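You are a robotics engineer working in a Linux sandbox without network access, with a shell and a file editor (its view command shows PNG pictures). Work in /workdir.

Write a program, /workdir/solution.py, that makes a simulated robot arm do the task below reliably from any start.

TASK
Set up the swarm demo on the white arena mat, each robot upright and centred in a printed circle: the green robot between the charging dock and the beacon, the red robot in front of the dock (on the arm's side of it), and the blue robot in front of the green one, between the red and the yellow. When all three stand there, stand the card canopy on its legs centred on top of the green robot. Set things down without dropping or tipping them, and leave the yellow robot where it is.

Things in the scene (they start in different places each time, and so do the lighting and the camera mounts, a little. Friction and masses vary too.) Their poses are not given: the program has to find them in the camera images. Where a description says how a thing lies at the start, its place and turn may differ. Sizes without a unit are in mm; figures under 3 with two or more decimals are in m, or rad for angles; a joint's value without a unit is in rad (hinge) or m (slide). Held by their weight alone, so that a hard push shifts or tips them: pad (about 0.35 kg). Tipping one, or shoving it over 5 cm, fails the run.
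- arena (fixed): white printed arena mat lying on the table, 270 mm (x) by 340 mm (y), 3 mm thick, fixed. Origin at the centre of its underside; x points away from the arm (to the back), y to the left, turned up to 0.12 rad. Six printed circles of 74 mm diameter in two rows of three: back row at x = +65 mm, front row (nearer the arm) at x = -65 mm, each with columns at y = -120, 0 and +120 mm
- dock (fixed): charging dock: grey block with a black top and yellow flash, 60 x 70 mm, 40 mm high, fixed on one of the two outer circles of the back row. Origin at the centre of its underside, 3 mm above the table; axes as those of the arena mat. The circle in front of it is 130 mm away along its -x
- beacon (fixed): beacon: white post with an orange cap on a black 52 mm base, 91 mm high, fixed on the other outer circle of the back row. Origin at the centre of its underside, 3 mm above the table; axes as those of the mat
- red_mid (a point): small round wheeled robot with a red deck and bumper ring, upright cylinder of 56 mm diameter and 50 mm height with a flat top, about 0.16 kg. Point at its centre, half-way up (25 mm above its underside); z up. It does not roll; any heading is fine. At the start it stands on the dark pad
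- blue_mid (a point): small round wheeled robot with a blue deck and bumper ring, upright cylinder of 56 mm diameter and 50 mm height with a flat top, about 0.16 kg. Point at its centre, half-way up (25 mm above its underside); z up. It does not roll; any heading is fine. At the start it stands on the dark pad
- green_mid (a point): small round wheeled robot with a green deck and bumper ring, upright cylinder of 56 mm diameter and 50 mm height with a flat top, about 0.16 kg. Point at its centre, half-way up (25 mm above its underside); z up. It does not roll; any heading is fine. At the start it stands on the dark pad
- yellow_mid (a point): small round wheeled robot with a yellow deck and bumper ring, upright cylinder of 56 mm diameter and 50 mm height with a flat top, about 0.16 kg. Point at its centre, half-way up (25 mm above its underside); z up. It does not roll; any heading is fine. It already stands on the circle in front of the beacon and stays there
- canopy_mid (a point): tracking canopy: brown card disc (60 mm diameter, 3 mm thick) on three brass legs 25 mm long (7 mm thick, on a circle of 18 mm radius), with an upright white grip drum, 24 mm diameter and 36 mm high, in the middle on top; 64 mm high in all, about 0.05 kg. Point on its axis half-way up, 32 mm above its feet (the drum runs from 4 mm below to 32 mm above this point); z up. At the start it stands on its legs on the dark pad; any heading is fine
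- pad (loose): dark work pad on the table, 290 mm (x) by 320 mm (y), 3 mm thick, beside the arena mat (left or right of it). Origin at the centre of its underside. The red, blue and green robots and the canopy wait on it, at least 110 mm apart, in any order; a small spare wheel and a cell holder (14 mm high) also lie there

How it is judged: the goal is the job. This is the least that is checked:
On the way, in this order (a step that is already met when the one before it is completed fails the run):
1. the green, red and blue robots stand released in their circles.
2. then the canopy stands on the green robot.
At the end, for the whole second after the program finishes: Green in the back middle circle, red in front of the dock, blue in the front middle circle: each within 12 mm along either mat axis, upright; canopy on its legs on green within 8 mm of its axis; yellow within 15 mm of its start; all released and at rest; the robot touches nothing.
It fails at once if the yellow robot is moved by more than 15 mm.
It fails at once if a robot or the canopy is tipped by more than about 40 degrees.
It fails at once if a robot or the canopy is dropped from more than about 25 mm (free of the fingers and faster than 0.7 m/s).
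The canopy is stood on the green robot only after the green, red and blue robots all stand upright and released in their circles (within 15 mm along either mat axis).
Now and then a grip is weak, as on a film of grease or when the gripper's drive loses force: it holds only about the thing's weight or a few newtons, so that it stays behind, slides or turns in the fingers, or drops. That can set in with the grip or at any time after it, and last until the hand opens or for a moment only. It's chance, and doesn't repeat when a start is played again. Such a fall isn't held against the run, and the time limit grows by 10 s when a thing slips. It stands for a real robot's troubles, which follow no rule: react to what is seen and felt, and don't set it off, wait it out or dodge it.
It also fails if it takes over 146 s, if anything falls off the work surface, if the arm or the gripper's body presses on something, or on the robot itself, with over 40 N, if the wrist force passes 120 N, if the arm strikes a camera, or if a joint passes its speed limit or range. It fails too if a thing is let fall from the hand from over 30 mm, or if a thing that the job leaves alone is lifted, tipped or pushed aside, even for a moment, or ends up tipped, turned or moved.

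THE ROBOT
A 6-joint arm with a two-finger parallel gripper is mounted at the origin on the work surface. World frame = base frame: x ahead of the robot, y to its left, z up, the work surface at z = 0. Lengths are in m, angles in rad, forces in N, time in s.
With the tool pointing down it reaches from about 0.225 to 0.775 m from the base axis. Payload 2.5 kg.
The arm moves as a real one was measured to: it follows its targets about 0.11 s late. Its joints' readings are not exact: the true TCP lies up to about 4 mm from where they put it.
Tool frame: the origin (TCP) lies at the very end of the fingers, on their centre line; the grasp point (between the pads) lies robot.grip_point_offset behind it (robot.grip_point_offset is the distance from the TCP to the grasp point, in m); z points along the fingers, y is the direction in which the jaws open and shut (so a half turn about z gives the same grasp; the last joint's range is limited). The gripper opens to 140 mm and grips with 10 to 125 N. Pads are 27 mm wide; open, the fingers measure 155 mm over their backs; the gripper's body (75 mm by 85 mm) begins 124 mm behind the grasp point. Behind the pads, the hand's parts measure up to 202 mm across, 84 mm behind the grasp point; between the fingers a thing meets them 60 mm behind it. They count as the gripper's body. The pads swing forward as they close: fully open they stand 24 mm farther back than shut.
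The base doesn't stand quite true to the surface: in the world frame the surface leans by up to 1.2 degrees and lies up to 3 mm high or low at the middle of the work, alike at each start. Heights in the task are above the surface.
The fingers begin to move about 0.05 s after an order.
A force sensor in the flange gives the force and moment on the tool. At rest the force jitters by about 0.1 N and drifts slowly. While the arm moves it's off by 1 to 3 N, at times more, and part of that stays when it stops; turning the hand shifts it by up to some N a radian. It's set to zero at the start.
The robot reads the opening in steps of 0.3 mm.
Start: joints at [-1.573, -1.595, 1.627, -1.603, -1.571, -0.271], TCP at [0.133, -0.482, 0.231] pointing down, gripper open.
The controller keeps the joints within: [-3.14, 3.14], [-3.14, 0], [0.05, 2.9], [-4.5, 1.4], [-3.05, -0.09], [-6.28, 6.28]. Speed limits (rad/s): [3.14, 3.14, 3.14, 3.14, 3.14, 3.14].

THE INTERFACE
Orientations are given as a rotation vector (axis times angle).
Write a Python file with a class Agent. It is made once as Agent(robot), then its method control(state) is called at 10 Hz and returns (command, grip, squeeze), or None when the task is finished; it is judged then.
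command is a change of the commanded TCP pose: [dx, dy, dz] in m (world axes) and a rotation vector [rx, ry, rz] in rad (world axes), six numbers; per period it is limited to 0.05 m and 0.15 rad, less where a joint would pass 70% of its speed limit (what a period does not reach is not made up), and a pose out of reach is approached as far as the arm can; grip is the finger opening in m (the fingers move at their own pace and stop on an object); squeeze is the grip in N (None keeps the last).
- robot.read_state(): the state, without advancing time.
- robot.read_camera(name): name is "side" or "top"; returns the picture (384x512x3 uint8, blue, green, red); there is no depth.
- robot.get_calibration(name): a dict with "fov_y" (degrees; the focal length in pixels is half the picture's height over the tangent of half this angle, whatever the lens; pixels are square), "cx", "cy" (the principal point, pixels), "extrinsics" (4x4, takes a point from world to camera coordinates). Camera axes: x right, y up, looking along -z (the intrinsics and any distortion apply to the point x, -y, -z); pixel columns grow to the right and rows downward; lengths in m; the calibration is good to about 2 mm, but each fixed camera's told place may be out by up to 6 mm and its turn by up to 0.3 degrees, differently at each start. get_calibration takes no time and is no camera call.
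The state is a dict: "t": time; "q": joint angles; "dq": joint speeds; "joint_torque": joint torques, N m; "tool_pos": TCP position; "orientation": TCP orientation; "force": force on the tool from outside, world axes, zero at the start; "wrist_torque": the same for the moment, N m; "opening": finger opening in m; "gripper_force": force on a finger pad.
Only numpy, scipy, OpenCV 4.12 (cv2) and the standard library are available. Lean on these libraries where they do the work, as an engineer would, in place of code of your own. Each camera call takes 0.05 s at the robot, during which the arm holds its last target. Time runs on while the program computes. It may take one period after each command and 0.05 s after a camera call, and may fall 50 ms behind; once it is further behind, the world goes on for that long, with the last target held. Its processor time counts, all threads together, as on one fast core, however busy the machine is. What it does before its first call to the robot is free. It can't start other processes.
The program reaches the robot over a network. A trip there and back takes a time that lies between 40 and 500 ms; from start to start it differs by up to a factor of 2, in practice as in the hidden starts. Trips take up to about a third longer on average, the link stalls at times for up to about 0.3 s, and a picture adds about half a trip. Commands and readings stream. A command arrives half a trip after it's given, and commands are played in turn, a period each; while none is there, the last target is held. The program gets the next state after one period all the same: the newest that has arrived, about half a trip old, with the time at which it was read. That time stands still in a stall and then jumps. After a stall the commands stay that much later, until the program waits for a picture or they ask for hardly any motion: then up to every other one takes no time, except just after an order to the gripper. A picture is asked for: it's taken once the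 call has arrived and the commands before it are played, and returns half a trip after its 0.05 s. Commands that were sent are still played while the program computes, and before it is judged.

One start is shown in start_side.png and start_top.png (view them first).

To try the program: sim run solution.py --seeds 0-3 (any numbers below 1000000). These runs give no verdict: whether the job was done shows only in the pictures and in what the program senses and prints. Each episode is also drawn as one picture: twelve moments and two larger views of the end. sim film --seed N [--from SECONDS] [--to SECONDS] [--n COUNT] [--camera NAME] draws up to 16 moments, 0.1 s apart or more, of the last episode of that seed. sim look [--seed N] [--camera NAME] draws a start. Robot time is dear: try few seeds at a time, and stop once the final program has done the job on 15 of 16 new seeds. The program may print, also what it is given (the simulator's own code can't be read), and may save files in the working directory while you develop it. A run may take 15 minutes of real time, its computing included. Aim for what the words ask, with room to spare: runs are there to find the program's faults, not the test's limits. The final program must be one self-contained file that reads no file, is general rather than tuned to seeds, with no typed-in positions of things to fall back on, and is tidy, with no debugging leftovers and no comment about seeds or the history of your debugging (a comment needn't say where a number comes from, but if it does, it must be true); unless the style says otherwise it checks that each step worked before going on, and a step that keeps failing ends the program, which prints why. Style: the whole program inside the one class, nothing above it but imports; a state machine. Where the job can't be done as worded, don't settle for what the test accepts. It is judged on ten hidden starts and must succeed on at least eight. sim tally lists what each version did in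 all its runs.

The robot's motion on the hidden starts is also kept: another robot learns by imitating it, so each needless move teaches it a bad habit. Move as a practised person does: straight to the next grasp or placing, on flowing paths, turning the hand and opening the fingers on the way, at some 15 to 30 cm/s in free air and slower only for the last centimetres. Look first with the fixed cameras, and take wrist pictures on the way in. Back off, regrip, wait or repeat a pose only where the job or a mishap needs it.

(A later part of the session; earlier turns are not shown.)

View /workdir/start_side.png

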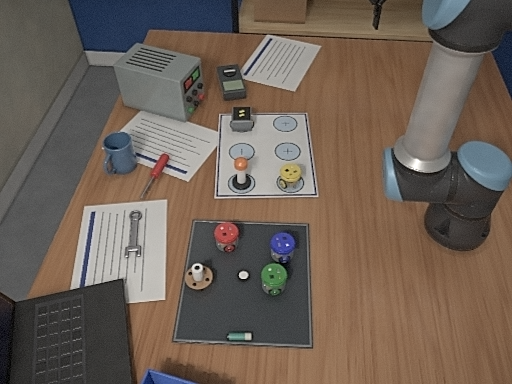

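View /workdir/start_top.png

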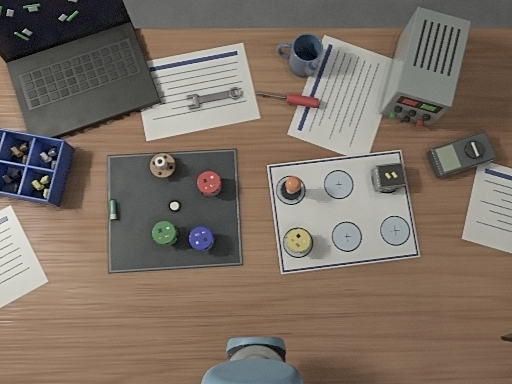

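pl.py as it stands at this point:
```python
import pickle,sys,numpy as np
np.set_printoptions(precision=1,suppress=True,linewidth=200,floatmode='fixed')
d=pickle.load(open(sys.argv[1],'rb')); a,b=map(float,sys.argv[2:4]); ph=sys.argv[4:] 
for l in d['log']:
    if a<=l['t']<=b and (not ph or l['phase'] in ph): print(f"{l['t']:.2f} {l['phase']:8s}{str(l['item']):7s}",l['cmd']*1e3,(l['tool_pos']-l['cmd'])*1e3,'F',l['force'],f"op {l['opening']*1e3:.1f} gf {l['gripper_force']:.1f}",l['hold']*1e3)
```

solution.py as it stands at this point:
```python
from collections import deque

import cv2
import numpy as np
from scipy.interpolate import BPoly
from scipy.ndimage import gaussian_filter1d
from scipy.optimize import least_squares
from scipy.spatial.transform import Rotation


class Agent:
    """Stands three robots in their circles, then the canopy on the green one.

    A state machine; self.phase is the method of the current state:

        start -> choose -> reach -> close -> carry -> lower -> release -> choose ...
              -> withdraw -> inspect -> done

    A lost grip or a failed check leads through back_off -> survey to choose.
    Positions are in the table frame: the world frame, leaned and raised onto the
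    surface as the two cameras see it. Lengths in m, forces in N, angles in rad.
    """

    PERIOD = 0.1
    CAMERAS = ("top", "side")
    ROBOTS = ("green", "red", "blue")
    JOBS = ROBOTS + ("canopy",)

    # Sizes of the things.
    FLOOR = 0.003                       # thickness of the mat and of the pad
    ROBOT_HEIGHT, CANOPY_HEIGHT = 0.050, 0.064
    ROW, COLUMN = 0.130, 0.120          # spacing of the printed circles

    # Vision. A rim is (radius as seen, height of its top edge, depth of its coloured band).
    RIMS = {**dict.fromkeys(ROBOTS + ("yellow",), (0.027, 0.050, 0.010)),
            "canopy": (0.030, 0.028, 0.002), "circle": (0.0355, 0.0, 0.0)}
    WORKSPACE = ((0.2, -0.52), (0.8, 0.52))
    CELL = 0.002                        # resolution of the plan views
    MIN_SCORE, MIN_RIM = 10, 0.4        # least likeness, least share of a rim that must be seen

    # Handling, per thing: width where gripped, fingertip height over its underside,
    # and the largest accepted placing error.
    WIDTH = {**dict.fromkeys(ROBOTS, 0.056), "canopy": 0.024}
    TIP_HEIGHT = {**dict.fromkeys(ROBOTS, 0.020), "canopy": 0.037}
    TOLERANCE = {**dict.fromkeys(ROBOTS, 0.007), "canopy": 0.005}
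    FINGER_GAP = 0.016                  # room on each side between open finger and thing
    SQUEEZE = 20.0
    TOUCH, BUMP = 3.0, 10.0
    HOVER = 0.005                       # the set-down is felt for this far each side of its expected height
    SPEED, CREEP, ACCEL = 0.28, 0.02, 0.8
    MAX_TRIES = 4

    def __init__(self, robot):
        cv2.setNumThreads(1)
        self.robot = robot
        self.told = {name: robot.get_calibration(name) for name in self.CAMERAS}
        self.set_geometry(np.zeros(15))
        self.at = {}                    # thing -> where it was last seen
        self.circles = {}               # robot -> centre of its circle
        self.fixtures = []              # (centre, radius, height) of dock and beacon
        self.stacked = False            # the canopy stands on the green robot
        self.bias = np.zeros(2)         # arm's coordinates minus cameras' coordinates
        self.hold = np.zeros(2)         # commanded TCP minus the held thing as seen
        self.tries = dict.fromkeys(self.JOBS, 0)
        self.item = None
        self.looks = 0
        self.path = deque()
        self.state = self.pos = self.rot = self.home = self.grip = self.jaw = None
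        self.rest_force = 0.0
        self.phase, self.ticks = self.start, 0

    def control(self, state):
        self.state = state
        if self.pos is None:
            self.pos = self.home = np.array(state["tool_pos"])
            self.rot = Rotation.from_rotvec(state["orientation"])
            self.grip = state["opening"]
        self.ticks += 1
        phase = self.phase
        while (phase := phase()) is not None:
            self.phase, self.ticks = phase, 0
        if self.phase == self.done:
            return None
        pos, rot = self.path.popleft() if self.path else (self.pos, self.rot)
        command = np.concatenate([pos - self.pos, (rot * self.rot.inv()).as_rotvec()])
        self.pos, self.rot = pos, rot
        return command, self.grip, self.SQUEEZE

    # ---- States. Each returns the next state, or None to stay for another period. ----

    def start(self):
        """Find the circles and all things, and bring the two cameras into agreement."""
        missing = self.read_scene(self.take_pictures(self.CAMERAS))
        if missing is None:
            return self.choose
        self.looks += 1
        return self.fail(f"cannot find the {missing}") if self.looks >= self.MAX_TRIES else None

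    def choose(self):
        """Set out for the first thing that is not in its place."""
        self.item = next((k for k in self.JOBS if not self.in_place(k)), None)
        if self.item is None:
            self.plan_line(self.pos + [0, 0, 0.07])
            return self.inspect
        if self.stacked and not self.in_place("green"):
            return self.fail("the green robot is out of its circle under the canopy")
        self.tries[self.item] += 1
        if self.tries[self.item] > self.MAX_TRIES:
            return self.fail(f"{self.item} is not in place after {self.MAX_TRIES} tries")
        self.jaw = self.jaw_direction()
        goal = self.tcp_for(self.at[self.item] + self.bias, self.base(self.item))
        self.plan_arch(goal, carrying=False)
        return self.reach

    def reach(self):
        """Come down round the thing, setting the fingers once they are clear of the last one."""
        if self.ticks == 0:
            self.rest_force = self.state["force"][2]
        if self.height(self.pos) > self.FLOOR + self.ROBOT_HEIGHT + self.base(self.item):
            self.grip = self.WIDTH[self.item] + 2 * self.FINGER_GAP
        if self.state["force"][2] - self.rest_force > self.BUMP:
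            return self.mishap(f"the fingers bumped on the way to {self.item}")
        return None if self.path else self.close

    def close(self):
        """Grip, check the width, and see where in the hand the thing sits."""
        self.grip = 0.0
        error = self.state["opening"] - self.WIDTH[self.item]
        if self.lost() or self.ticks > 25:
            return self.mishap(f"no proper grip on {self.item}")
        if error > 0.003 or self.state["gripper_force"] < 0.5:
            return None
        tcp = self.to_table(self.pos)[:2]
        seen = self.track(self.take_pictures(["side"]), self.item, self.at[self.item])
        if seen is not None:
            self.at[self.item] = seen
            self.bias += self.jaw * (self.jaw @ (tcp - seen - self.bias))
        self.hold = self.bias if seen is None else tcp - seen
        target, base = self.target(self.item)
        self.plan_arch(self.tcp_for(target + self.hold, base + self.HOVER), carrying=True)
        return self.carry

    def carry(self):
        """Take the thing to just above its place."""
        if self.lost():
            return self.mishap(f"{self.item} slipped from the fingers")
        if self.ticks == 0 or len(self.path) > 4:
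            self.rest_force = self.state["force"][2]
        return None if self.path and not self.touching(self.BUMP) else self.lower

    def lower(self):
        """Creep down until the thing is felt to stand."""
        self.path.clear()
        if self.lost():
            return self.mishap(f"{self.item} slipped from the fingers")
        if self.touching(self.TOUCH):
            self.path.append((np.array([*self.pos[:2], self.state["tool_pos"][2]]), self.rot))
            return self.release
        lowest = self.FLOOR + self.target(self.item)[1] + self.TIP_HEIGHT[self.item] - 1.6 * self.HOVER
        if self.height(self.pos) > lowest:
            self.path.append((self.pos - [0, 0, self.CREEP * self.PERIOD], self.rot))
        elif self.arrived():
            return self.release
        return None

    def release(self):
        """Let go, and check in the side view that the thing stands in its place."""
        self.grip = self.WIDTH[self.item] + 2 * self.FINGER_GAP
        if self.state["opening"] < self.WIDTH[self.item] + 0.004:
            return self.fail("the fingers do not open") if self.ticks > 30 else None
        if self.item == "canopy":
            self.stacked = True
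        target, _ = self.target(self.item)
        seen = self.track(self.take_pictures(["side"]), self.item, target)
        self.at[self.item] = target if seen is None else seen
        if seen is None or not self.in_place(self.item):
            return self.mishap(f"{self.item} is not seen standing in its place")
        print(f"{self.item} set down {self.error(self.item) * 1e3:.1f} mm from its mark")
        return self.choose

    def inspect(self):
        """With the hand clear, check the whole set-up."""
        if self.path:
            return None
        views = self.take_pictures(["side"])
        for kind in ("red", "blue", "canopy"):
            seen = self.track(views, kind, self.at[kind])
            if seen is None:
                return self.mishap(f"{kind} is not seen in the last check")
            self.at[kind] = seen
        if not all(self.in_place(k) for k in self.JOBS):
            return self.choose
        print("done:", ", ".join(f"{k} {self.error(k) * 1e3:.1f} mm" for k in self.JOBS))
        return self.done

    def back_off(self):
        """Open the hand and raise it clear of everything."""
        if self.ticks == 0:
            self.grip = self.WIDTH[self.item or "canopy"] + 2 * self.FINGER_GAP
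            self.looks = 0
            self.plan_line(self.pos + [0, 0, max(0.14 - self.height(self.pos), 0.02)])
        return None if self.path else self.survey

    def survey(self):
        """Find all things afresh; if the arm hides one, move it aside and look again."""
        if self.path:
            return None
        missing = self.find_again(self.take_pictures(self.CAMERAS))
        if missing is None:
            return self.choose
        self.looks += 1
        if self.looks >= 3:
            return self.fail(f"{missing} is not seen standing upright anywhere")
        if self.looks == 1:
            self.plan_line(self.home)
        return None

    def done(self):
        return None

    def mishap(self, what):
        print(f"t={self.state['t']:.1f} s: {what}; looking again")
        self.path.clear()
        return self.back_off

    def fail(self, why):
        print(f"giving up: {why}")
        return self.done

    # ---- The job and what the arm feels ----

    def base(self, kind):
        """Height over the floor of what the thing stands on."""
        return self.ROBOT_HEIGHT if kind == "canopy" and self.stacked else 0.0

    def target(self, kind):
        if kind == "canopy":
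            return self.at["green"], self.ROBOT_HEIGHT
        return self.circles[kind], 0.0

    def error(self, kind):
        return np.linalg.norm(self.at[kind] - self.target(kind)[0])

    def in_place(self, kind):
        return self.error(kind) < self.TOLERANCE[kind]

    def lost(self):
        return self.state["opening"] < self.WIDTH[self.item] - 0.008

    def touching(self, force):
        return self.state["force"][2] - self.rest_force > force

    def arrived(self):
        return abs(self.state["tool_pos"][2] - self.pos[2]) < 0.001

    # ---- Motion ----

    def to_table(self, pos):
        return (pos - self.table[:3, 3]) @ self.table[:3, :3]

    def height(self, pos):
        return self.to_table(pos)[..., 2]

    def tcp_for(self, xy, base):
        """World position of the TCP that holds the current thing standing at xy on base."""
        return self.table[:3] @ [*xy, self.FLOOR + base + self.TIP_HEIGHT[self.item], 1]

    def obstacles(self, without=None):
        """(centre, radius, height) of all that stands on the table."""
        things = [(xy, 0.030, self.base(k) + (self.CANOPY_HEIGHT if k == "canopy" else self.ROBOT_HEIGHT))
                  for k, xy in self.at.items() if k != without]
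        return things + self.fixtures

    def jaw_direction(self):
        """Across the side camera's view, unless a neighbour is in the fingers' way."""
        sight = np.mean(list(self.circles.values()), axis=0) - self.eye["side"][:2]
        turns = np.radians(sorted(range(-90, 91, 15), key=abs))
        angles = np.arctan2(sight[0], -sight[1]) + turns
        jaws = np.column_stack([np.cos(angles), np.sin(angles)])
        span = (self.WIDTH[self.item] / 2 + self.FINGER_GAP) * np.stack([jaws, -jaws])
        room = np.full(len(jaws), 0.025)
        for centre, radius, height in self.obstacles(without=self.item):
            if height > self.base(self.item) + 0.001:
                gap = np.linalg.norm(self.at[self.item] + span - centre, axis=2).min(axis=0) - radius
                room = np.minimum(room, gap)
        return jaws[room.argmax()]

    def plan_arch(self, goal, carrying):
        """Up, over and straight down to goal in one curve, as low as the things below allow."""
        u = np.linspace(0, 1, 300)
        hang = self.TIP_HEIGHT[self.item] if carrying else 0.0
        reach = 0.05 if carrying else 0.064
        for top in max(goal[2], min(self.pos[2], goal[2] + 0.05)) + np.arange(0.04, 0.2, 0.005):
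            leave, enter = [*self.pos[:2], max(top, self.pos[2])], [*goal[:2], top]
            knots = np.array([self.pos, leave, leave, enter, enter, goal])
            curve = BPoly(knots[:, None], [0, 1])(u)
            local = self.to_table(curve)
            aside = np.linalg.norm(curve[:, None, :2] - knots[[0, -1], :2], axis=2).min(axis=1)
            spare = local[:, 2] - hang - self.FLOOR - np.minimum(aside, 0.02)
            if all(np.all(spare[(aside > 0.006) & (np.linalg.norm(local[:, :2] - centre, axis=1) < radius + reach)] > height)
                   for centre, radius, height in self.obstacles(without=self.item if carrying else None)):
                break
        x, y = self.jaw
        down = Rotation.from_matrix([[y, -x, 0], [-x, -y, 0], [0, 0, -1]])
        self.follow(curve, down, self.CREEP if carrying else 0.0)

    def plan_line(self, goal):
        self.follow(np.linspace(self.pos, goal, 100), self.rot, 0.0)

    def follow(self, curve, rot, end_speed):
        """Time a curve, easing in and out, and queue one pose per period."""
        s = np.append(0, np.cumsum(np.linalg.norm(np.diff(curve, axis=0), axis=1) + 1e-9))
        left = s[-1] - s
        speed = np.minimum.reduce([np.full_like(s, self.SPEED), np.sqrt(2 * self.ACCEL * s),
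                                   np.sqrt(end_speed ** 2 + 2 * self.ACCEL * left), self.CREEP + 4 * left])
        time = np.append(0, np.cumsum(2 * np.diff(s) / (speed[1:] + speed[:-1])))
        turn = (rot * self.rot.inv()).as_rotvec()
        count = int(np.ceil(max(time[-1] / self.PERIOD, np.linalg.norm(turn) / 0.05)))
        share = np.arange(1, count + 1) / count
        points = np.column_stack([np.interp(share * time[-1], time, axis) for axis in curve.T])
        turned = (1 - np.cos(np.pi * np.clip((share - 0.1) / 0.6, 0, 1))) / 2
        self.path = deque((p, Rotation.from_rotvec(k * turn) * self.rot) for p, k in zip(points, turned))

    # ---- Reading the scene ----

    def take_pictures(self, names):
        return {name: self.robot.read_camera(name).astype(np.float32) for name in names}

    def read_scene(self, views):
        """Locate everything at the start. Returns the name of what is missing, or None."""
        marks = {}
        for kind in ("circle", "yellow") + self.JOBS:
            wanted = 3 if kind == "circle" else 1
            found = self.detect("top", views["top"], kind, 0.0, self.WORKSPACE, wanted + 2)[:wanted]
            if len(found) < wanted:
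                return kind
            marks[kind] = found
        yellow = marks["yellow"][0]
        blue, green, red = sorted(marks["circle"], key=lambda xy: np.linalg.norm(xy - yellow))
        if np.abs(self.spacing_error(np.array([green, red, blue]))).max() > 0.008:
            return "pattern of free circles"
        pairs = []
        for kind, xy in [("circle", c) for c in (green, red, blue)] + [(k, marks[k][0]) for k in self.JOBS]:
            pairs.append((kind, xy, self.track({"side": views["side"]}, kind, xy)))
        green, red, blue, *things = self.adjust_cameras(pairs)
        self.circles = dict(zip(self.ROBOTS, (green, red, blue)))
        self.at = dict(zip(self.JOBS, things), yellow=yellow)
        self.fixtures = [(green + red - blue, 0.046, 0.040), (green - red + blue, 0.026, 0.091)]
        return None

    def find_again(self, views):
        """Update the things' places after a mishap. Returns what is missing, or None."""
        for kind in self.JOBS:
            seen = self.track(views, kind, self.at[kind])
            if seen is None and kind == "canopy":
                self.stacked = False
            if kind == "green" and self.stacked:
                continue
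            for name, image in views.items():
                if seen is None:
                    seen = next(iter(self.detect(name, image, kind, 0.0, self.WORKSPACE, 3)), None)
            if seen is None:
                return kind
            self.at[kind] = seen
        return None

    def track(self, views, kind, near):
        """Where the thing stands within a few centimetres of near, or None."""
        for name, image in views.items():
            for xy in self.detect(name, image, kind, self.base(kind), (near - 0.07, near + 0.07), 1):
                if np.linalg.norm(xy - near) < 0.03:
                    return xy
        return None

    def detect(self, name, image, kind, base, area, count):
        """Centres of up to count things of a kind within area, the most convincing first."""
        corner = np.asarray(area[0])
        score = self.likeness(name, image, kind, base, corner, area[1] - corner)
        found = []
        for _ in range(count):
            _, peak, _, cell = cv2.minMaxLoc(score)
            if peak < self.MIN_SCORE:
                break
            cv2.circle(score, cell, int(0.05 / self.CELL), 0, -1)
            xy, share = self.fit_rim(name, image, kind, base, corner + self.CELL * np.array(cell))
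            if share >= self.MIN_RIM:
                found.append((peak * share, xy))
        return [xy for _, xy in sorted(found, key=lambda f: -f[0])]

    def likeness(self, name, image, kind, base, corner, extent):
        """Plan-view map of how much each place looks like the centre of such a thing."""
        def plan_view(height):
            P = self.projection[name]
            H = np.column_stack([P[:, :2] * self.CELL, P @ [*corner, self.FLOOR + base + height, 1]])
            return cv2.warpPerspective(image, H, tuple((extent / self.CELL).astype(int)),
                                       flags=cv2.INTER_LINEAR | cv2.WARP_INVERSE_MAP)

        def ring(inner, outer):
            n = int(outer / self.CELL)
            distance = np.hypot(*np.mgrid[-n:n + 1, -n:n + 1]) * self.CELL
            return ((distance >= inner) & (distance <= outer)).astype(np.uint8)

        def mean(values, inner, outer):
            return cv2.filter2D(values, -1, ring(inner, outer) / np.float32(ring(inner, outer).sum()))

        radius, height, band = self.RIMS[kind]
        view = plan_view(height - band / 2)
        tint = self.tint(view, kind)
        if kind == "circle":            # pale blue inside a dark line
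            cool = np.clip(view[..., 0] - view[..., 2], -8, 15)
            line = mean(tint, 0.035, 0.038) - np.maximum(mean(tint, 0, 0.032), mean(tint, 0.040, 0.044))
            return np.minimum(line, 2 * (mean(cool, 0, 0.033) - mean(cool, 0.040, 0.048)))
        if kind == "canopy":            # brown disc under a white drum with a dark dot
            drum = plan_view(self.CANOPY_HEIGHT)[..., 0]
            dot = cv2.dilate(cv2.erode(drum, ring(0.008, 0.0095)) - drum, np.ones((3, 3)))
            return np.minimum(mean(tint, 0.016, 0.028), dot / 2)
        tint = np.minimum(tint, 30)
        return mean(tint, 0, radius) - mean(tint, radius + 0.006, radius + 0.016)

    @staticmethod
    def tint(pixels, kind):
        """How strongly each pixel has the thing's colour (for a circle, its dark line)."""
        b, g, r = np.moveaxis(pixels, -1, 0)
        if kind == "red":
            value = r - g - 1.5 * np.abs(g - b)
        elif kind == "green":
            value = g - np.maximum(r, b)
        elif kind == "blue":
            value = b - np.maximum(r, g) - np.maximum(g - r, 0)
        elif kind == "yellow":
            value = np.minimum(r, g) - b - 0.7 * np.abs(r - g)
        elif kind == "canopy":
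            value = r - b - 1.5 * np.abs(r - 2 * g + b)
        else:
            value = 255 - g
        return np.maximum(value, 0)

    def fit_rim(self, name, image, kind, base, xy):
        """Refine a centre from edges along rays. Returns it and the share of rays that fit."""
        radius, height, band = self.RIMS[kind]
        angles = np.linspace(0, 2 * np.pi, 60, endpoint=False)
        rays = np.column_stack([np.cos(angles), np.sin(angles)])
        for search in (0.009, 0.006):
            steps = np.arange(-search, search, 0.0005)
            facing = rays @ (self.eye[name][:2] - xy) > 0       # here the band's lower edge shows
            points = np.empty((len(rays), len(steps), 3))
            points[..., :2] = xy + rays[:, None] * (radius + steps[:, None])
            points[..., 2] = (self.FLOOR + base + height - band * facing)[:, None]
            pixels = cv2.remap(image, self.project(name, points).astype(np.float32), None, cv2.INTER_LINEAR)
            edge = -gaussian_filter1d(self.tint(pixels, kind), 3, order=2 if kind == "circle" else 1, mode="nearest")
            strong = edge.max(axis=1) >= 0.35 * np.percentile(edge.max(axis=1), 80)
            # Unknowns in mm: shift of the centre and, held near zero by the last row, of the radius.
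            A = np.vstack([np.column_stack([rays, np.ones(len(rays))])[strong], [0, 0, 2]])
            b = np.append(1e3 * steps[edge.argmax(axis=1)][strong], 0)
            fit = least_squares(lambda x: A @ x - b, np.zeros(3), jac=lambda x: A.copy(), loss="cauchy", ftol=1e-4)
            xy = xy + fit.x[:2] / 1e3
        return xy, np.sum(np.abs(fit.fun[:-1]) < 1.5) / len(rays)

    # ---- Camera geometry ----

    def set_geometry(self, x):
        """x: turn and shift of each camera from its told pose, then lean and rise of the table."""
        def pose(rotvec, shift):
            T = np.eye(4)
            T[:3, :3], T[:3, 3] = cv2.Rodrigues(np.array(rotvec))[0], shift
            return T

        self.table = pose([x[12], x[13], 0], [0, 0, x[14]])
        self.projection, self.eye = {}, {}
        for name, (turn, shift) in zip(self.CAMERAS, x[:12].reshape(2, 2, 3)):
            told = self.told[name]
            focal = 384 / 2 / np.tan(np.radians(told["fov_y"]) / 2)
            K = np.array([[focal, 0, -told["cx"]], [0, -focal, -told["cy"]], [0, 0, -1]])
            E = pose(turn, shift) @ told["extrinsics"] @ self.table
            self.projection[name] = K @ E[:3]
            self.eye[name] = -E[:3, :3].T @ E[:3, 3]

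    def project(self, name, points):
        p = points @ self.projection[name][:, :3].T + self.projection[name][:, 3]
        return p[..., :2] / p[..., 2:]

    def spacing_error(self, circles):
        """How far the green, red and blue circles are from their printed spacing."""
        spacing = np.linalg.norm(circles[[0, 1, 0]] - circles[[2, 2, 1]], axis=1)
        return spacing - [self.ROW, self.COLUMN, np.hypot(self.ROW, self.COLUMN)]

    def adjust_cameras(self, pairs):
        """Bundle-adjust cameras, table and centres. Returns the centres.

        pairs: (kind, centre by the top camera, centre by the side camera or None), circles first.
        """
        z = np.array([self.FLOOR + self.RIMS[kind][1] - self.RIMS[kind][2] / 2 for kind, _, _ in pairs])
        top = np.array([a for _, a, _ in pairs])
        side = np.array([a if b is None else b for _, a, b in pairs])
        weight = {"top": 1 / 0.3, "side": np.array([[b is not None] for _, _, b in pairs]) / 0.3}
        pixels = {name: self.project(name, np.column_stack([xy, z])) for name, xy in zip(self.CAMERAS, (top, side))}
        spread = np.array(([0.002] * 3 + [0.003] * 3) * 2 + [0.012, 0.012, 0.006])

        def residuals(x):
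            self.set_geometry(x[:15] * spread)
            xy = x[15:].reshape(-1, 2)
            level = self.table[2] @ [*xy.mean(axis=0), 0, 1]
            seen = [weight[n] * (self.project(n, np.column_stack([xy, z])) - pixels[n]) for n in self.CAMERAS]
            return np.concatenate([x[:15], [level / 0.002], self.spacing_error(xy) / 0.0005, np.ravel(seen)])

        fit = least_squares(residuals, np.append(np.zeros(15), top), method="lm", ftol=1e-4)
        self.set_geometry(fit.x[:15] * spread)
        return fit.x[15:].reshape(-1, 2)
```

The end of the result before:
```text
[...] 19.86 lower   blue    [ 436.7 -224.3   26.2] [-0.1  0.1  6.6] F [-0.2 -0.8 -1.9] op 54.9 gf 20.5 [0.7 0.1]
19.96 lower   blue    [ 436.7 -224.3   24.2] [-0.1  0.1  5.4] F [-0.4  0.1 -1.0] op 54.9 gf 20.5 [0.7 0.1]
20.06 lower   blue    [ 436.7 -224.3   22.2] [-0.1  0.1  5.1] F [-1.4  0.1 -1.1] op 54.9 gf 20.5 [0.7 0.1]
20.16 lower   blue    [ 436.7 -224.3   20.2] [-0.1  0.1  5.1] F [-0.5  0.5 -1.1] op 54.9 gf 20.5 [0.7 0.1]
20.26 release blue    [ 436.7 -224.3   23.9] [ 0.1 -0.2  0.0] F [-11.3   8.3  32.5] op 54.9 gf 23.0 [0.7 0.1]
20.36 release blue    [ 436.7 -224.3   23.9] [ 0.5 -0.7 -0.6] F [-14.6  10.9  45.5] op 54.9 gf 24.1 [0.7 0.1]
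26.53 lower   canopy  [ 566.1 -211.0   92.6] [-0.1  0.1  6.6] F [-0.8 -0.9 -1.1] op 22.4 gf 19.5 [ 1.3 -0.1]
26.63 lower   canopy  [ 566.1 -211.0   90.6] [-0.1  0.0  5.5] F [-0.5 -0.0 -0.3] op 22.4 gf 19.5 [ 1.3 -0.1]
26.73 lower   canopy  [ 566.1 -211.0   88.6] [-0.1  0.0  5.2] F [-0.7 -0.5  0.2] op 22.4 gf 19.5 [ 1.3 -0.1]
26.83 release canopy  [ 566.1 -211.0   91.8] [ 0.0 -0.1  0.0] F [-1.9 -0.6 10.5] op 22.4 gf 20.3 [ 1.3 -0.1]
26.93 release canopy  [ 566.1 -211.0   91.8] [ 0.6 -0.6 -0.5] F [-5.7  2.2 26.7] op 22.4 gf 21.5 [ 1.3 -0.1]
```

```bash
cd /workdir; python3 pl.py logs/1799216053_2646.pkl 3.5 7.2; cat > pv.py <<'E'
import pickle,sys,numpy as np,cv2
from solution import Agent
np.set_printoptions(precision=1,suppress=True,linewidth=200)
def load(f):
    d=pickle.load(open(f,'rb'))
    class R:
        def get_calibration(s,n): return d['told'][n]
    A=Agent(R()); A.projection=d['proj'];A.eye=d['eye'];A.table=d['table'];A.circles=d['circles']
    return d,A
if __name__=='__main__':
  rows=[]
  for f in sys.argv[1:]:
    d,A=load(f); tiles=[]
    for t,ph,item,v,at,st in d['pics']:
        if ph not in('close','release'): continue
        A.at=at;A.stacked=st
        near=at[item] if ph=='close' else A.target(item)[0]
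        im=v['side'].astype(np.float32); base=A.base(item)
        sc=A.likeness('side',im,item,base,near-.07,np.array([.14,.14]));_,pk,_,c=cv2.minMaxLoc(sc)
        xy,q=A.fit_rim('side',im,item,base,near-.07+.002*np.array(c))
        print(f'{t:.1f}',ph,item,round(pk),round(q,2),(xy-near)*1e3)
        r,h,b=A.RIMS[item]; c=A.project('side',np.array([*xy,h+base+.003]))
        tile=cv2.resize(cv2.getRectSubPix(v['side'],(50,50),tuple(c)),None,fx=8,fy=8,interpolation=cv2.INTER_CUBIC)
        a=np.linspace(0,6.28,30)
        for u in A.project('side',np.column_stack([xy[0]+r*np.cos(a),xy[1]+r*np.sin(a),a*0+h+base+.003])): cv2.circle(tile,tuple(np.round((u-c)*8+199.5).astype(int)),1,(255,255,0),-1)
        tiles.append(tile)
    rows+=[np.hstack(tiles[0:8:2]),np.hstack(tiles[1:8:2])]
  cv2.imwrite('z1.png',np.vstack(rows))
E
python3 pv.py logs/*.pkl
```

View /workdir/z1.png

```text
3.55 reach   green   [595.6  89.1  25.8] [-1.2 -1.2 17.2] F [ 0.3  1.1 -1.0] op 88.1 gf 0.0 [0.0 0.0]
3.65 reach   green   [595.6  89.1  23.0] [-0.4 -0.3 11.5] F [-0.5 -0.0 -1.0] op 88.1 gf 0.0 [0.0 0.0]
3.75 reach   green   [595.6  89.1  21.7] [-0.1 -0.0  7.0] F [ 0.7  0.5 -0.7] op 88.1 gf 0.0 [0.0 0.0]
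3.85 close   green   [595.6  89.1  21.7] [-0.1 -0.0  3.1] F [-0.3  0.8 -0.7] op 88.1 gf 0.0 [0.0 0.0]
3.95 close   green   [595.6  89.1  21.7] [-0.1  0.0  0.9] F [-0.6  0.0 -0.1] op 88.1 gf 0.0 [0.0 0.0]
4.05 close   green   [595.6  89.1  21.7] [-0.1 -0.0  0.1] F [-0.9  0.4 -0.1] op 67.8 gf 0.0 [0.0 0.0]
4.15 carry   green   [595.6  89.1  25.7] [ 0.3 -0.0 -3.7] F [-0.3  0.0  3.2] op 54.9 gf 20.7 [ 1.0 -1.0]
4.39 carry   green   [595.6  89.0  37.4] [  0.2   0.0 -15.4] F [0.3 0.1 1.7] op 54.9 gf 20.5 [ 1.0 -1.0]
4.49 carry   green   [595.5  88.5  57.0] [ -0.2   0.6 -33.5] F [-0.2  0.0 -2.6] op 54.9 gf 19.6 [ 1.0 -1.0]
4.59 carry   green   [595.2  85.3  83.4] [ -0.0   3.7 -52.5] F [-0.6 -0.4 -3.0] op 54.2 gf 24.7 [ 1.0 -1.0]
4.69 carry   green   [594.2  74.8 108.8] [  1.0  13.9 -63.1] F [ 0.5 -0.7 -4.1] op 54.2 gf 24.7 [ 1.0 -1.0]
4.79 carry   green   [592.2  54.6 127.3] [  3.0  32.4 -59.4] F [-0.6  0.6 -2.2] op 54.2 gf 24.7 [ 1.0 -1.0]
4.89 carry   green   [589.7  29.2 138.2] [  5.2  51.1 -44.8] F [-0.2  1.3 -2.1] op 54.2 gf 24.7 [ 1.0 -1.0]
4.99 carry   green   [587.1   2.3 144.3] [  6.6  63.3 -28.8] F [-0.9  0.6 -0.2] op 54.2 gf 24.7 [ 1.0 -1.0]
5.09 carry   green   [584.4 -25.0 147.7] [  7.2  68.8 -16.8] F [-0.8  1.1 -0.4] op 54.2 gf 24.7 [ 1.0 -1.0]
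5.19 carry   green   [581.7 -52.6 149.2] [ 7.3 70.7 -9.0] F [-0.1  0.0 -0.2] op 54.2 gf 24.7 [ 1.0 -1.0]
5.29 carry   green   [579.0 -80.2 148.9] [ 7.3 71.4 -3.6] F [-1.3 -0.8 -1.7] op 54.2 gf 24.7 [ 1.0 -1.0]
5.39 carry   green   [ 576.4 -107.7  147.1] [ 7.3 71.5  0.9] F [-1.2 -0.2 -2.8] op 54.2 gf 24.7 [ 1.0 -1.0]
5.49 carry   green   [ 573.7 -135.0  143.0] [ 7.2 71.3  5.8] F [ 0.1  0.4 -1.9] op 54.2 gf 24.7 [ 1.0 -1.0]
5.59 carry   green   [ 571.1 -161.6  135.8] [ 7.1 70.3 12.1] F [-0.5  1.4 -2.2] op 54.2 gf 24.7 [ 1.0 -1.0]
5.69 carry   green   [ 568.7 -185.9  122.8] [ 6.9 67.2 22.3] F [-0.7 -0.2 -2.3] op 54.2 gf 24.7 [ 1.0 -1.0]
5.79 carry   green   [ 567.1 -203.0  101.4] [ 5.9 57.3 38.3] F [-0.5  0.4 -1.9] op 54.2 gf 24.7 [ 1.0 -1.0]
5.89 carry   green   [ 566.4 -209.7   76.7] [ 4.1 38.5 53.1] F [-1.0 -0.1 -1.8] op 54.2 gf 24.7 [ 1.0 -1.0]
5.99 carry   green   [ 566.3 -211.2   59.1] [ 2.3 18.9 54.2] F [-2.2 -2.2 -0.5] op 54.2 gf 24.7 [ 1.0 -1.0]
6.09 carry   green   [ 566.2 -211.5   47.1] [ 0.9  6.6 43.8] F [-0.1 -0.4 -2.0] op 54.2 gf 24.7 [ 1.0 -1.0]
6.19 carry   green   [ 566.2 -211.6   39.1] [ 0.1  1.9 30.7] F [-0.5  0.7 -2.7] op 54.2 gf 24.7 [ 1.0 -1.0]
6.29 carry   green   [ 566.2 -211.6   33.7] [-0.2  0.6 20.8] F [-0.3  0.1 -2.7] op 54.2 gf 24.7 [ 1.0 -1.0]
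6.39 carry   green   [ 566.2 -211.6   30.1] [-0.2  0.2 14.0] F [-1.1  0.5 -1.6] op 54.2 gf 24.7 [ 1.0 -1.0]
6.49 carry   green   [ 566.2 -211.6   27.6] [-0.2  0.2  9.4] F [ 0.4 -0.6 -2.7] op 54.2 gf 24.7 [ 1.0 -1.0]
6.59 lower   green   [ 566.2 -211.6   25.6] [-0.2  0.1  6.6] F [ 0.1  0.1 -2.1] op 54.2 gf 24.7 [ 1.0 -1.0]
6.69 release green   [ 566.2 -211.6   29.0] [-0.1  0.0  0.0] F [-6.5  3.5 20.6] op 54.6 gf 26.3 [ 1.0 -1.0]
6.79 release green   [ 566.2 -211.6   29.0] [ 0.5 -0.4 -0.4] F [-12.7   8.1  40.3] op 54.6 gf 27.8 [ 1.0 -1.0]
6.89 reach   red     [ 566.2 -211.6   32.9] [-0.0  0.0 -5.1] F [-0.5  0.1 -0.3] op 74.6 gf 0.0 [ 1.0 -1.0]
7.13 reach   red     [ 566.2 -211.5   44.3] [  0.0  -0.1 -15.2] F [0.2 0.3 0.2] op 88.1 gf 0.0 [ 1.0 -1.0]
4.2 close green 26 0.9 [-1.  1.]
6.9 release green 24 0.8 [-0.7 -0.4]
9.8 close red 25 0.95 [-0.1  0.7]
13.2 release red 18 0.82 [-0.3  2.7]
16.8 close blue 26 0.77 [ 0.2 -0. ]
20.5 release blue 25 0.72 [-0.7  3.7]
23.6 close canopy 23 0.72 [-0.6  0.1]
27.0 release canopy 29 0.5 [ 0.1 -0.7]
3.5 close green 23 0.78 [ 1.4 -0.3]
7.5 release green 27 0.98 [0.6 2.3]
10.5 close red 20 0.97 [0.1 0.2]
14.1 release red 29 0.93 [1.  1.3]
17.7 close blue 20 0.75 [-0.2 -1. ]
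21.4 release blue 29 1.0 [1.7 2.5]
24.2 close canopy 28 0.58 [-0.  -0.5]
27.7 release canopy 36 0.58 [ 3.1 -1. ]
```

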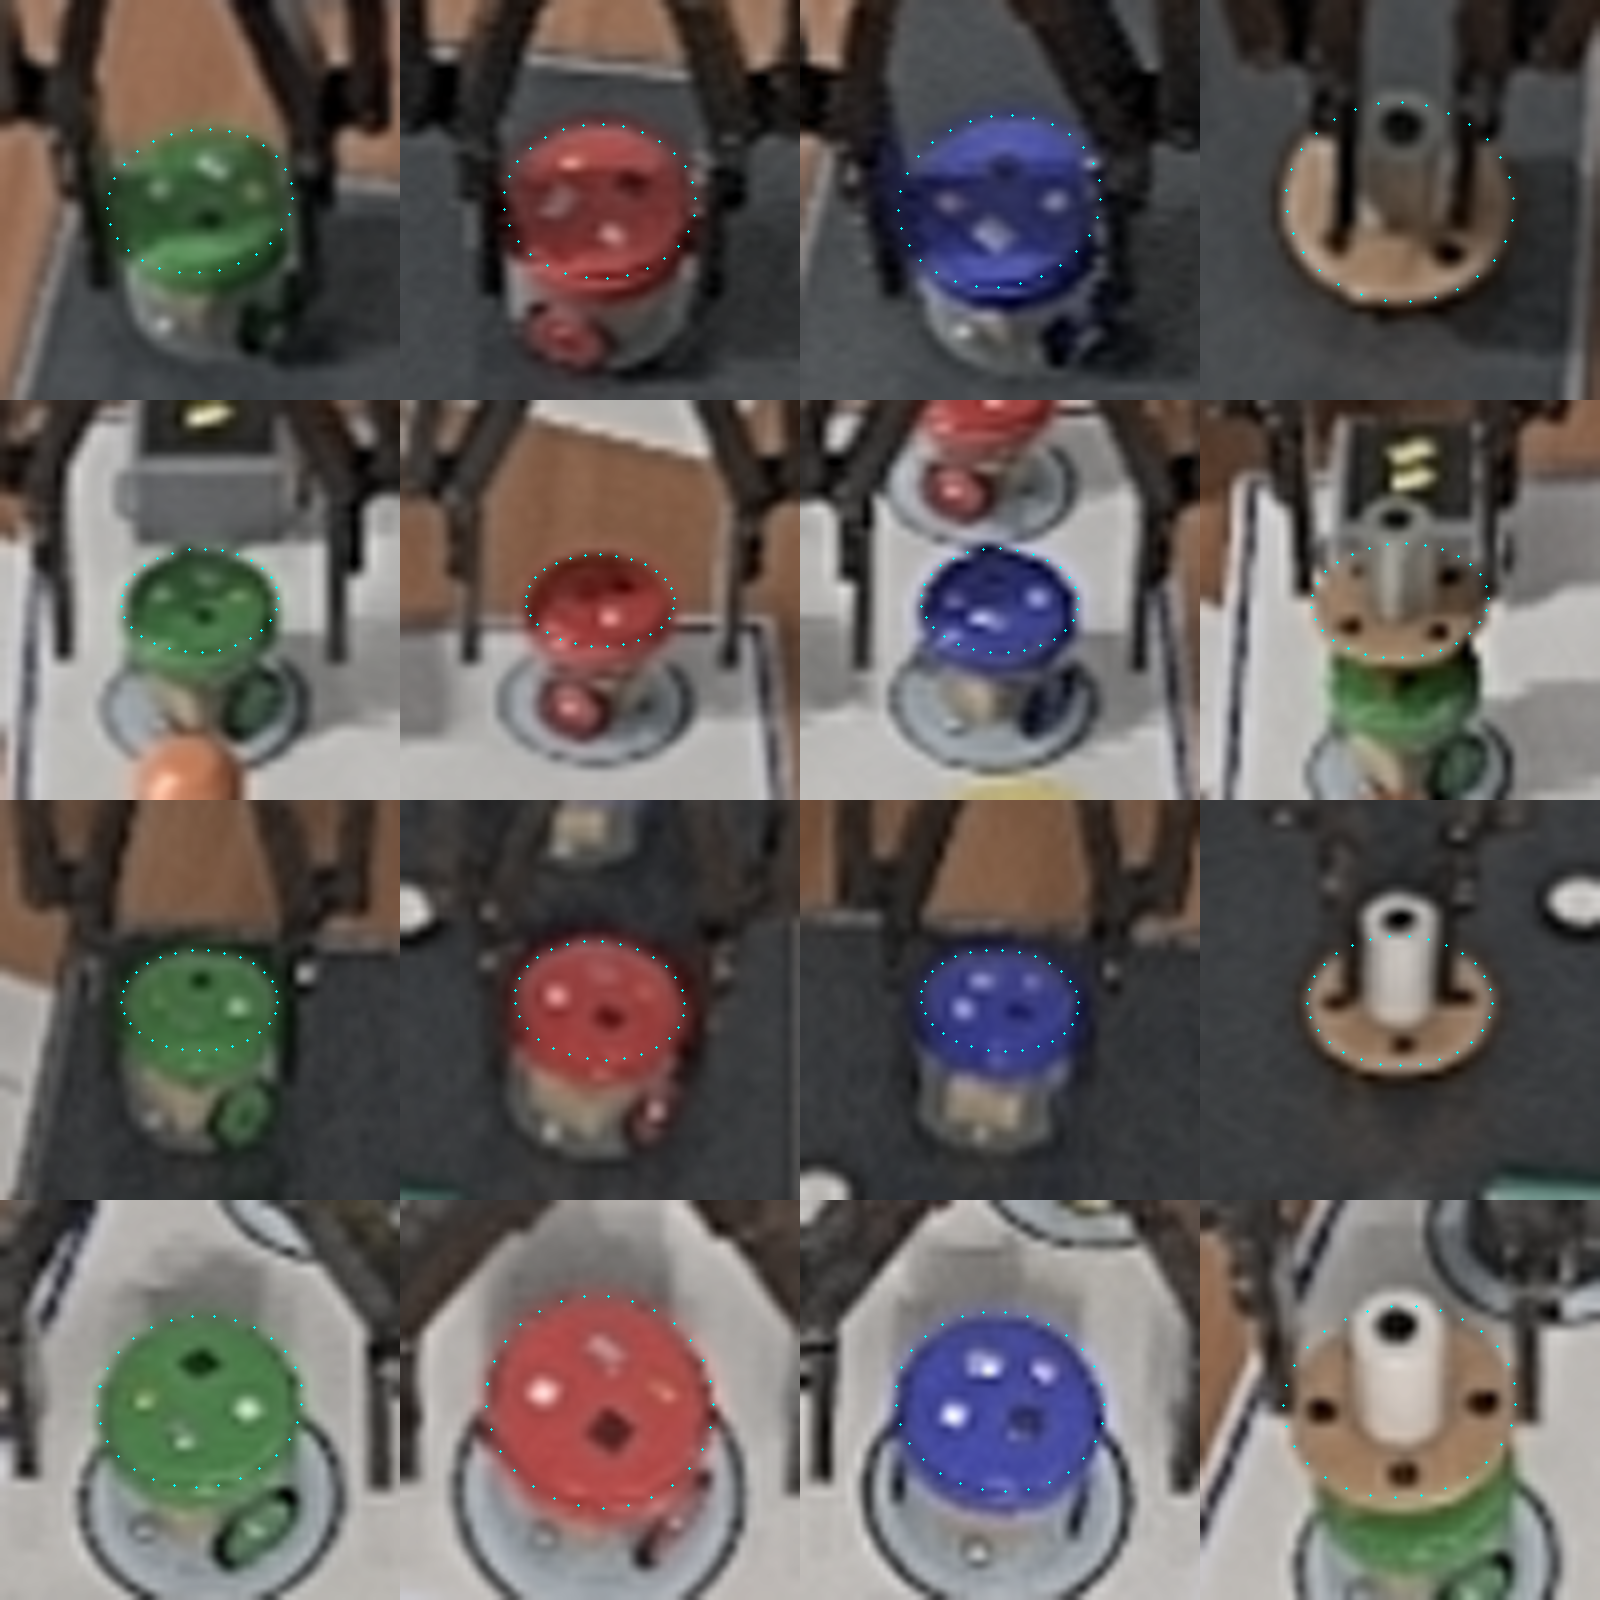

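```bash
cd /workdir; python3 - <<'E'
s=open('solution.py').read()
def rep(a,b):
    global s
    assert s.count(a)==1,a
    s=s.replace(a,b)
rep('''    SQUEEZE = 20.0
    TOUCH, BUMP = 3.0, 10.0
    HOVER = 0.005                       # the set-down is felt for this far each side of its expected height
    SPEED, CREEP, ACCEL = 0.28, 0.02, 0.8
''','''    SQUEEZE = 15.0
    TOUCH, BUMP = 4.0, 10.0
    OVERTRAVEL = 0.009                  # how far below its expected height a set-down is felt for
    SPEED, CREEP, ACCEL = 0.28, 0.008, 0.8
''')
rep('''        self.tries = dict''','''        self.slope = np.zeros(2)        # the table's further lean, as felt when setting down
        self.hover = 0.005              # a carry ends this far above the expected set-down
        self.tries = dict''')
rep("        self.rest_force = 0.0\n","        self.free_forces = deque(maxlen=7)\n")
rep('''        if self.ticks == 0:
            self.rest_force = self.state["force"][2]
        if self.height(self.pos) > self.FLOOR + self.ROBOT_HEIGHT + self.base(self.item):
            self.grip = self.WIDTH[self.item] + 2 * self.FINGER_GAP
        if self.state["force"][2] - self.rest_force > self.BUMP:
''','''        if self.ticks > 3:
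            self.grip = self.WIDTH[self.item] + 2 * self.FINGER_GAP
        if self.ticks > 3 and self.touching(self.BUMP):
''')
rep('''        self.ticks += 1
''','''        self.ticks += 1
        self.free_forces.append(state["force"][2])
''')
rep("base + self.HOVER","base + self.hover")
rep('''        if self.ticks == 0 or len(self.path) > 4:
            self.rest_force = self.state["force"][2]
        return None if self.path and not self.touching(self.BUMP) else self.lower
''','''        if not self.path:
            return self.lower
        above = np.linalg.norm(self.state["tool_pos"][:2] - self.path[-1][0][:2]) < 0.01
        return self.lower if above and self.touching(self.BUMP) else None
''')
rep('''        if self.touching(self.TOUCH):
''','''        target, base = self.target(self.item)
        expected = self.tcp_for(target + self.hold, base)[2]
        if self.touching(self.TOUCH):
            self.learn_lean(target, self.state["tool_pos"][2] - expected)
''')
rep('''        lowest = self.FLOOR + self.target(self.item)[1] + self.TIP_HEIGHT[self.item] - 1.6 * self.HOVER
        if self.height(self.pos) > lowest:
''','''        if self.pos[2] > expected - self.OVERTRAVEL:
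''')
rep('''        return self.state["force"][2] - self.rest_force > force
''','''        return self.state["force"][2] - np.median(self.free_forces) > force

    def learn_lean(self, target, error):
        """Put a small error in the set-down height down to the lean between pick and place."""
        way = target - self.at[self.item]
        if abs(error) < 0.006 and np.linalg.norm(way) > 0.15:
            self.slope += error * way / (way @ way)
            self.hover = 0.003
''')
rep('''        return self.table[:3] @ [*xy, self.FLOOR + base + self.TIP_HEIGHT[self.item], 1]''','''        z = self.FLOOR + base + self.TIP_HEIGHT[self.item] + self.slope @ (xy - self.middle)
        return self.table[:3] @ [*xy, z, 1]''')
rep("self.grip = self.jaw = None","self.grip = self.jaw = self.middle = None")
rep('''        self.fixtures = [(green''','''        self.middle = np.mean([green, red, blue, *things], axis=0)
        self.fixtures = [(green''')
rep("sight = np.mean(list(self.circles.values()), axis=0) - self.eye","sight = self.middle - self.eye")
rep("self.CREEP + 4 * left","(end_speed or 0.02) + 5 * left")
s=s.replace('free_forces','forces').replace("deque(maxlen=7)","deque(maxlen=11)")
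open('solution.py','w').write(s)
E
cat > sm.py <<'E'
import pickle,sys,numpy as np
np.set_printoptions(precision=1,suppress=True,linewidth=200,floatmode='fixed')
for f in sys.argv[1:]:
    L=pickle.load(open(f,'rb'))['log']; print(f); n=0; ops=[]
    for a,b in zip(L,L[1:]):
        if a['phase']=='lower': n+=1
        if a['phase'] in('carry','lower'): ops.append((a['opening']*1e3,a['gripper_force']))
        if a['phase'] in('carry','lower') and b['phase'] not in('carry','lower'):
            o=np.array(ops); print('  ',b['item'],b['phase'],f"t {b['t']:.1f} n {n} z {b['tool_pos'][2]*1e3:.1f} F {max(l['force'][2] for l in L if 0<=l['t']-b['t']<.5):.0f}",o.min(0),o.max(0),b['hold']*1e3); n=0; ops=[]
E
rm logs/*; cat solution.py devtail.py > dev.py; sim run dev.py --seeds 2-9; python3 sm.py logs/*
```

```text
seed 2: ran (28.53 s, 0.09 s of it while the program computed)
  peaks (forces smoothed over 0.04 s; joint_speed as a share of its limit): {'wrist_N': 34.45, 'joint_speed': 0.22}
  printed:
    /workdir/logs/1799216252_4723.pkl
    green set down 2.6 mm from its mark
    red set down 1.2 mm from its mark
    blue set down 1.9 mm from its mark
    canopy set down 2.1 mm from its mark
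    done: green 2.6 mm, red 1.0 mm, blue 1.7 mm, canopy 3.0 mm
seed 3: ran (29.72 s, 0.11 s of it while the program computed)
  peaks (forces smoothed over 0.04 s; joint_speed as a share of its limit): {'wrist_N': 29.87, 'joint_speed': 0.23}
  printed:
    /workdir/logs/1799216252_4727.pkl
    green set down 0.2 mm from its mark
    red set down 0.8 mm from its mark
    blue set down 2.3 mm from its mark
    canopy set down 4.5 mm from its mark
    done: green 0.2 mm, red 0.8 mm, blue 1.8 mm, canopy 3.1 mm
seed 4: ran (28.65 s, 0.07 s of it while the program computed)
  peaks (forces smoothed over 0.04 s; joint_speed as a share of its limit): {'wrist_N': 27.36, 'joint_speed': 0.22}
  printed:
    /workdir/logs/1799216252_4726.pkl
    green set down 0.5 mm from its mark
    red set down 1.3 mm from its mark
    blue set down 0.8 mm from its mark
    canopy set down 0.5 mm from its mark
    done: green 0.5 mm, red 1.0 mm, blue 0.8 mm, canopy 2.8 mm
seed 5: ran (29.1 s, 0.07 s of it while the program computed)
  peaks (forces smoothed over 0.04 s; joint_speed as a share of its limit): {'wrist_N': 36.66, 'joint_speed': 0.27}
  printed:
    /workdir/logs/1799216252_4731.pkl
    green set down 0.9 mm from its mark
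    red set down 2.3 mm from its mark
    blue set down 1.1 mm from its mark
    canopy set down 4.3 mm from its mark
    done: green 0.9 mm, red 2.1 mm, blue 1.2 mm, canopy 0.9 mm
seed 6: ran (28.18 s, 0.1 s of it while the program computed)
  peaks (forces smoothed over 0.04 s; joint_speed as a share of its limit): {'wrist_N': 42.74, 'joint_speed': 0.23}
  printed:
    /workdir/logs/1799216358_6247.pkl
    green set down 0.9 mm from its mark
    red set down 1.4 mm from its mark
    blue set down 0.4 mm from its mark
    canopy set down 1.6 mm from its mark
    done: green 0.9 mm, red 1.3 mm, blue 0.4 mm, canopy 1.9 mm
seed 7: ran (29.64 s, 0.09 s of it while the program computed)
  peaks (forces smoothed over 0.04 s; joint_speed as a share of its limit): {'wrist_N': 33.49, 'joint_speed': 0.32}
  printed:
    /workdir/logs/1799216359_6250.pkl
    green set down 3.0 mm from its mark
    red set down 1.6 mm from its mark
    blue set down 1.9 mm from its mark
    canopy set down 4.8 mm from its mark
    done: green 3.0 mm, red 1.4 mm, blue 1.5 mm, canopy 4.5 mm
seed 8: ran (30.78 s, 0.09 s of it while the program computed)
  peaks (forces smoothed over 0.04 s; joint_speed as a share of its limit): {'wrist_N': 31.15, 'joint_speed': 0.26}
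  printed:
    /workdir/logs/1799216371_6506.pkl
    green set down 1.2 mm from its mark
    red set down 2.5 mm from its mark
    blue set down 1.6 mm from its mark
    canopy set down 2.5 mm from its mark
    done: green 1.2 mm, red 2.5 mm, blue 1.6 mm, canopy 2.2 mm
seed 9: ran (30.36 s, 0.1 s of it while the program computed)
  peaks (forces smoothed over 0.04 s; joint_speed as a share of its limit): {'wrist_N': 23.61, 'joint_speed': 0.32}
  printed:
    /workdir/logs/1799216376_6553.pkl
    green set down 1.6 mm from its mark
    red set down 1.6 mm from its mark
    blue set down 2.3 mm from its mark
    canopy set down 2.5 mm from its mark
    done: green 1.6 mm, red 1.5 mm, blue 2.6 mm, canopy 2.2 mm
seed 2 drawn, picture: /workdir/pics/film_22_2.png
seed 3 drawn, picture: /workdir/pics/film_22_3.png
seed 4 drawn, picture: /workdir/pics/film_22_4.png
seed 5 drawn, picture: /workdir/pics/film_22_5.png
seed 6 drawn, picture: /workdir/pics/film_22_6.png
seed 7 drawn, picture: /workdir/pics/film_22_7.png
seed 8 drawn, picture: /workdir/pics/film_22_8.png
seed 9 drawn, picture: /workdir/pics/film_22_9.png
8 run
logs/1799216252_4723.pkl
   green release t 7.3 n 12 z 19.7 F 20 [55.3 15.2] [55.3 15.6] [-8.7 -1.2]
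   red release t 13.7 n 6 z 21.7 F 31 [54.9 15.5] [54.9 15.8] [-8.9 -2.4]
   blue release t 19.7 n 7 z 20.8 F 33 [54.9 15.5] [54.9 15.8] [-9.2 -1.5]
   canopy release t 25.8 n 6 z 87.9 F 11 [22.7 15.1] [22.7 15.3] [-9.0 -2.5]
logs/1799216252_4726.pkl
   green release t 7.3 n 13 z 19.6 F 28 [55.3 15.3] [55.3 15.6] [ 2.1 -0.3]
   red release t 13.2 n 3 z 23.3 F 31 [54.9 15.2] [55.3 16.2] [2.3 0.5]
   blue release t 20.0 n 9 z 19.1 F 18 [55.3 15.3] [55.3 15.5] [ 1.9 -0.3]
   canopy release t 26.0 n 6 z 87.2 F 16 [22.7 15.0] [22.7 15.1] [0.3 1.8]
logs/1799216252_4727.pkl
   green release t 7.6 n 12 z 23.4 F 17 [55.3 15.2] [55.3 15.5] [-1.1 -0.5]
   red release t 13.3 n 6 z 23.4 F 27 [55.3 15.0] [55.3 15.3] [-1.0 -0.5]
   blue release t 20.0 n 6 z 23.9 F 20 [54.9 15.3] [54.9 15.6] [-1.9 -0.4]
   canopy release t 27.0 n 6 z 90.9 F 12 [22.7 15.3] [22.7 15.6] [-1.4 -0.0]
logs/1799216252_4731.pkl
   green release t 7.5 n 7 z 23.6 F 16 [54.9 15.3] [54.9 15.7] [-0.3 -0.6]
   red release t 13.7 n 6 z 23.0 F 32 [54.9  6.5] [55.3 15.7] [-0.6 -0.5]
   blue release t 19.2 n 6 z 23.8 F 33 [55.3  6.9] [55.3 15.2] [ 0.1 -1.0]
   canopy release t 26.3 n 5 z 91.2 F 15 [22.7  5.1] [23.4 14.9] [-0.1 -0.0]
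logs/1799216358_6247.pkl
   green release t 6.6 n 9 z 21.2 F 18 [55.3 15.2] [55.3 15.2] [-0.2 -0.5]
   red release t 11.4 n 0 z 27.3 F 42 [54.9 15.2] [54.9 16.1] [-1.4 -0.3]
   blue release t 18.5 n 11 z 22.1 F 42 [54.9 15.2] [55.3 16.6] [-1.6 -1.0]
   canopy release t 25.6 n 8 z 87.7 F 13 [22.7 14.8] [22.7 15.0] [-0.8  0.3]
logs/1799216359_6250.pkl
   green release t 8.5 n 10 z 23.2 F 15 [55.3 15.1] [55.3 15.3] [ 0.1 -0.4]
   red release t 14.4 n 6 z 23.0 F 31 [55.3 14.9] [55.3 15.2] [-0.5 -0.1]
   blue release t 20.0 n 6 z 23.8 F 26 [54.9 15.3] [54.9 15.6] [-0.8 -0.5]
   canopy release t 26.9 n 6 z 90.9 F 12 [22.7 15.2] [22.7 15.5] [-0.2  0.5]
logs/1799216371_6506.pkl
   green release t 7.4 n 9 z 21.5 F 20 [54.9 14.8] [55.3 15.2] [ 1.5 -0.2]
   red release t 15.0 n 5 z 21.4 F 18 [54.9 15.5] [54.9 15.7] [1.7 0.5]
   blue release t 22.2 n 6 z 21.8 F 31 [54.9 14.9] [55.3 15.2] [1.4 0.1]
   canopy release t 28.1 n 6 z 88.7 F 13 [22.7 14.9] [22.7 15.1] [ 1.4 -0.9]
logs/1799216376_6553.pkl
   green release t 7.3 n 5 z 24.1 F 15 [54.9 14.9] [55.3 15.2] [-3.9 -0.5]
   red release t 14.5 n 5 z 24.0 F 24 [55.3 15.2] [55.3 15.4] [-3.0 -0.6]
   blue release t 20.9 n 5 z 23.5 F 24 [55.3 15.2] [55.3 15.4] [-3.6 -1.1]
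   canopy release t 27.8 n 6 z 90.2 F 11 [22.7 15.2] [22.7 15.3] [-3.0 -0.1]
```

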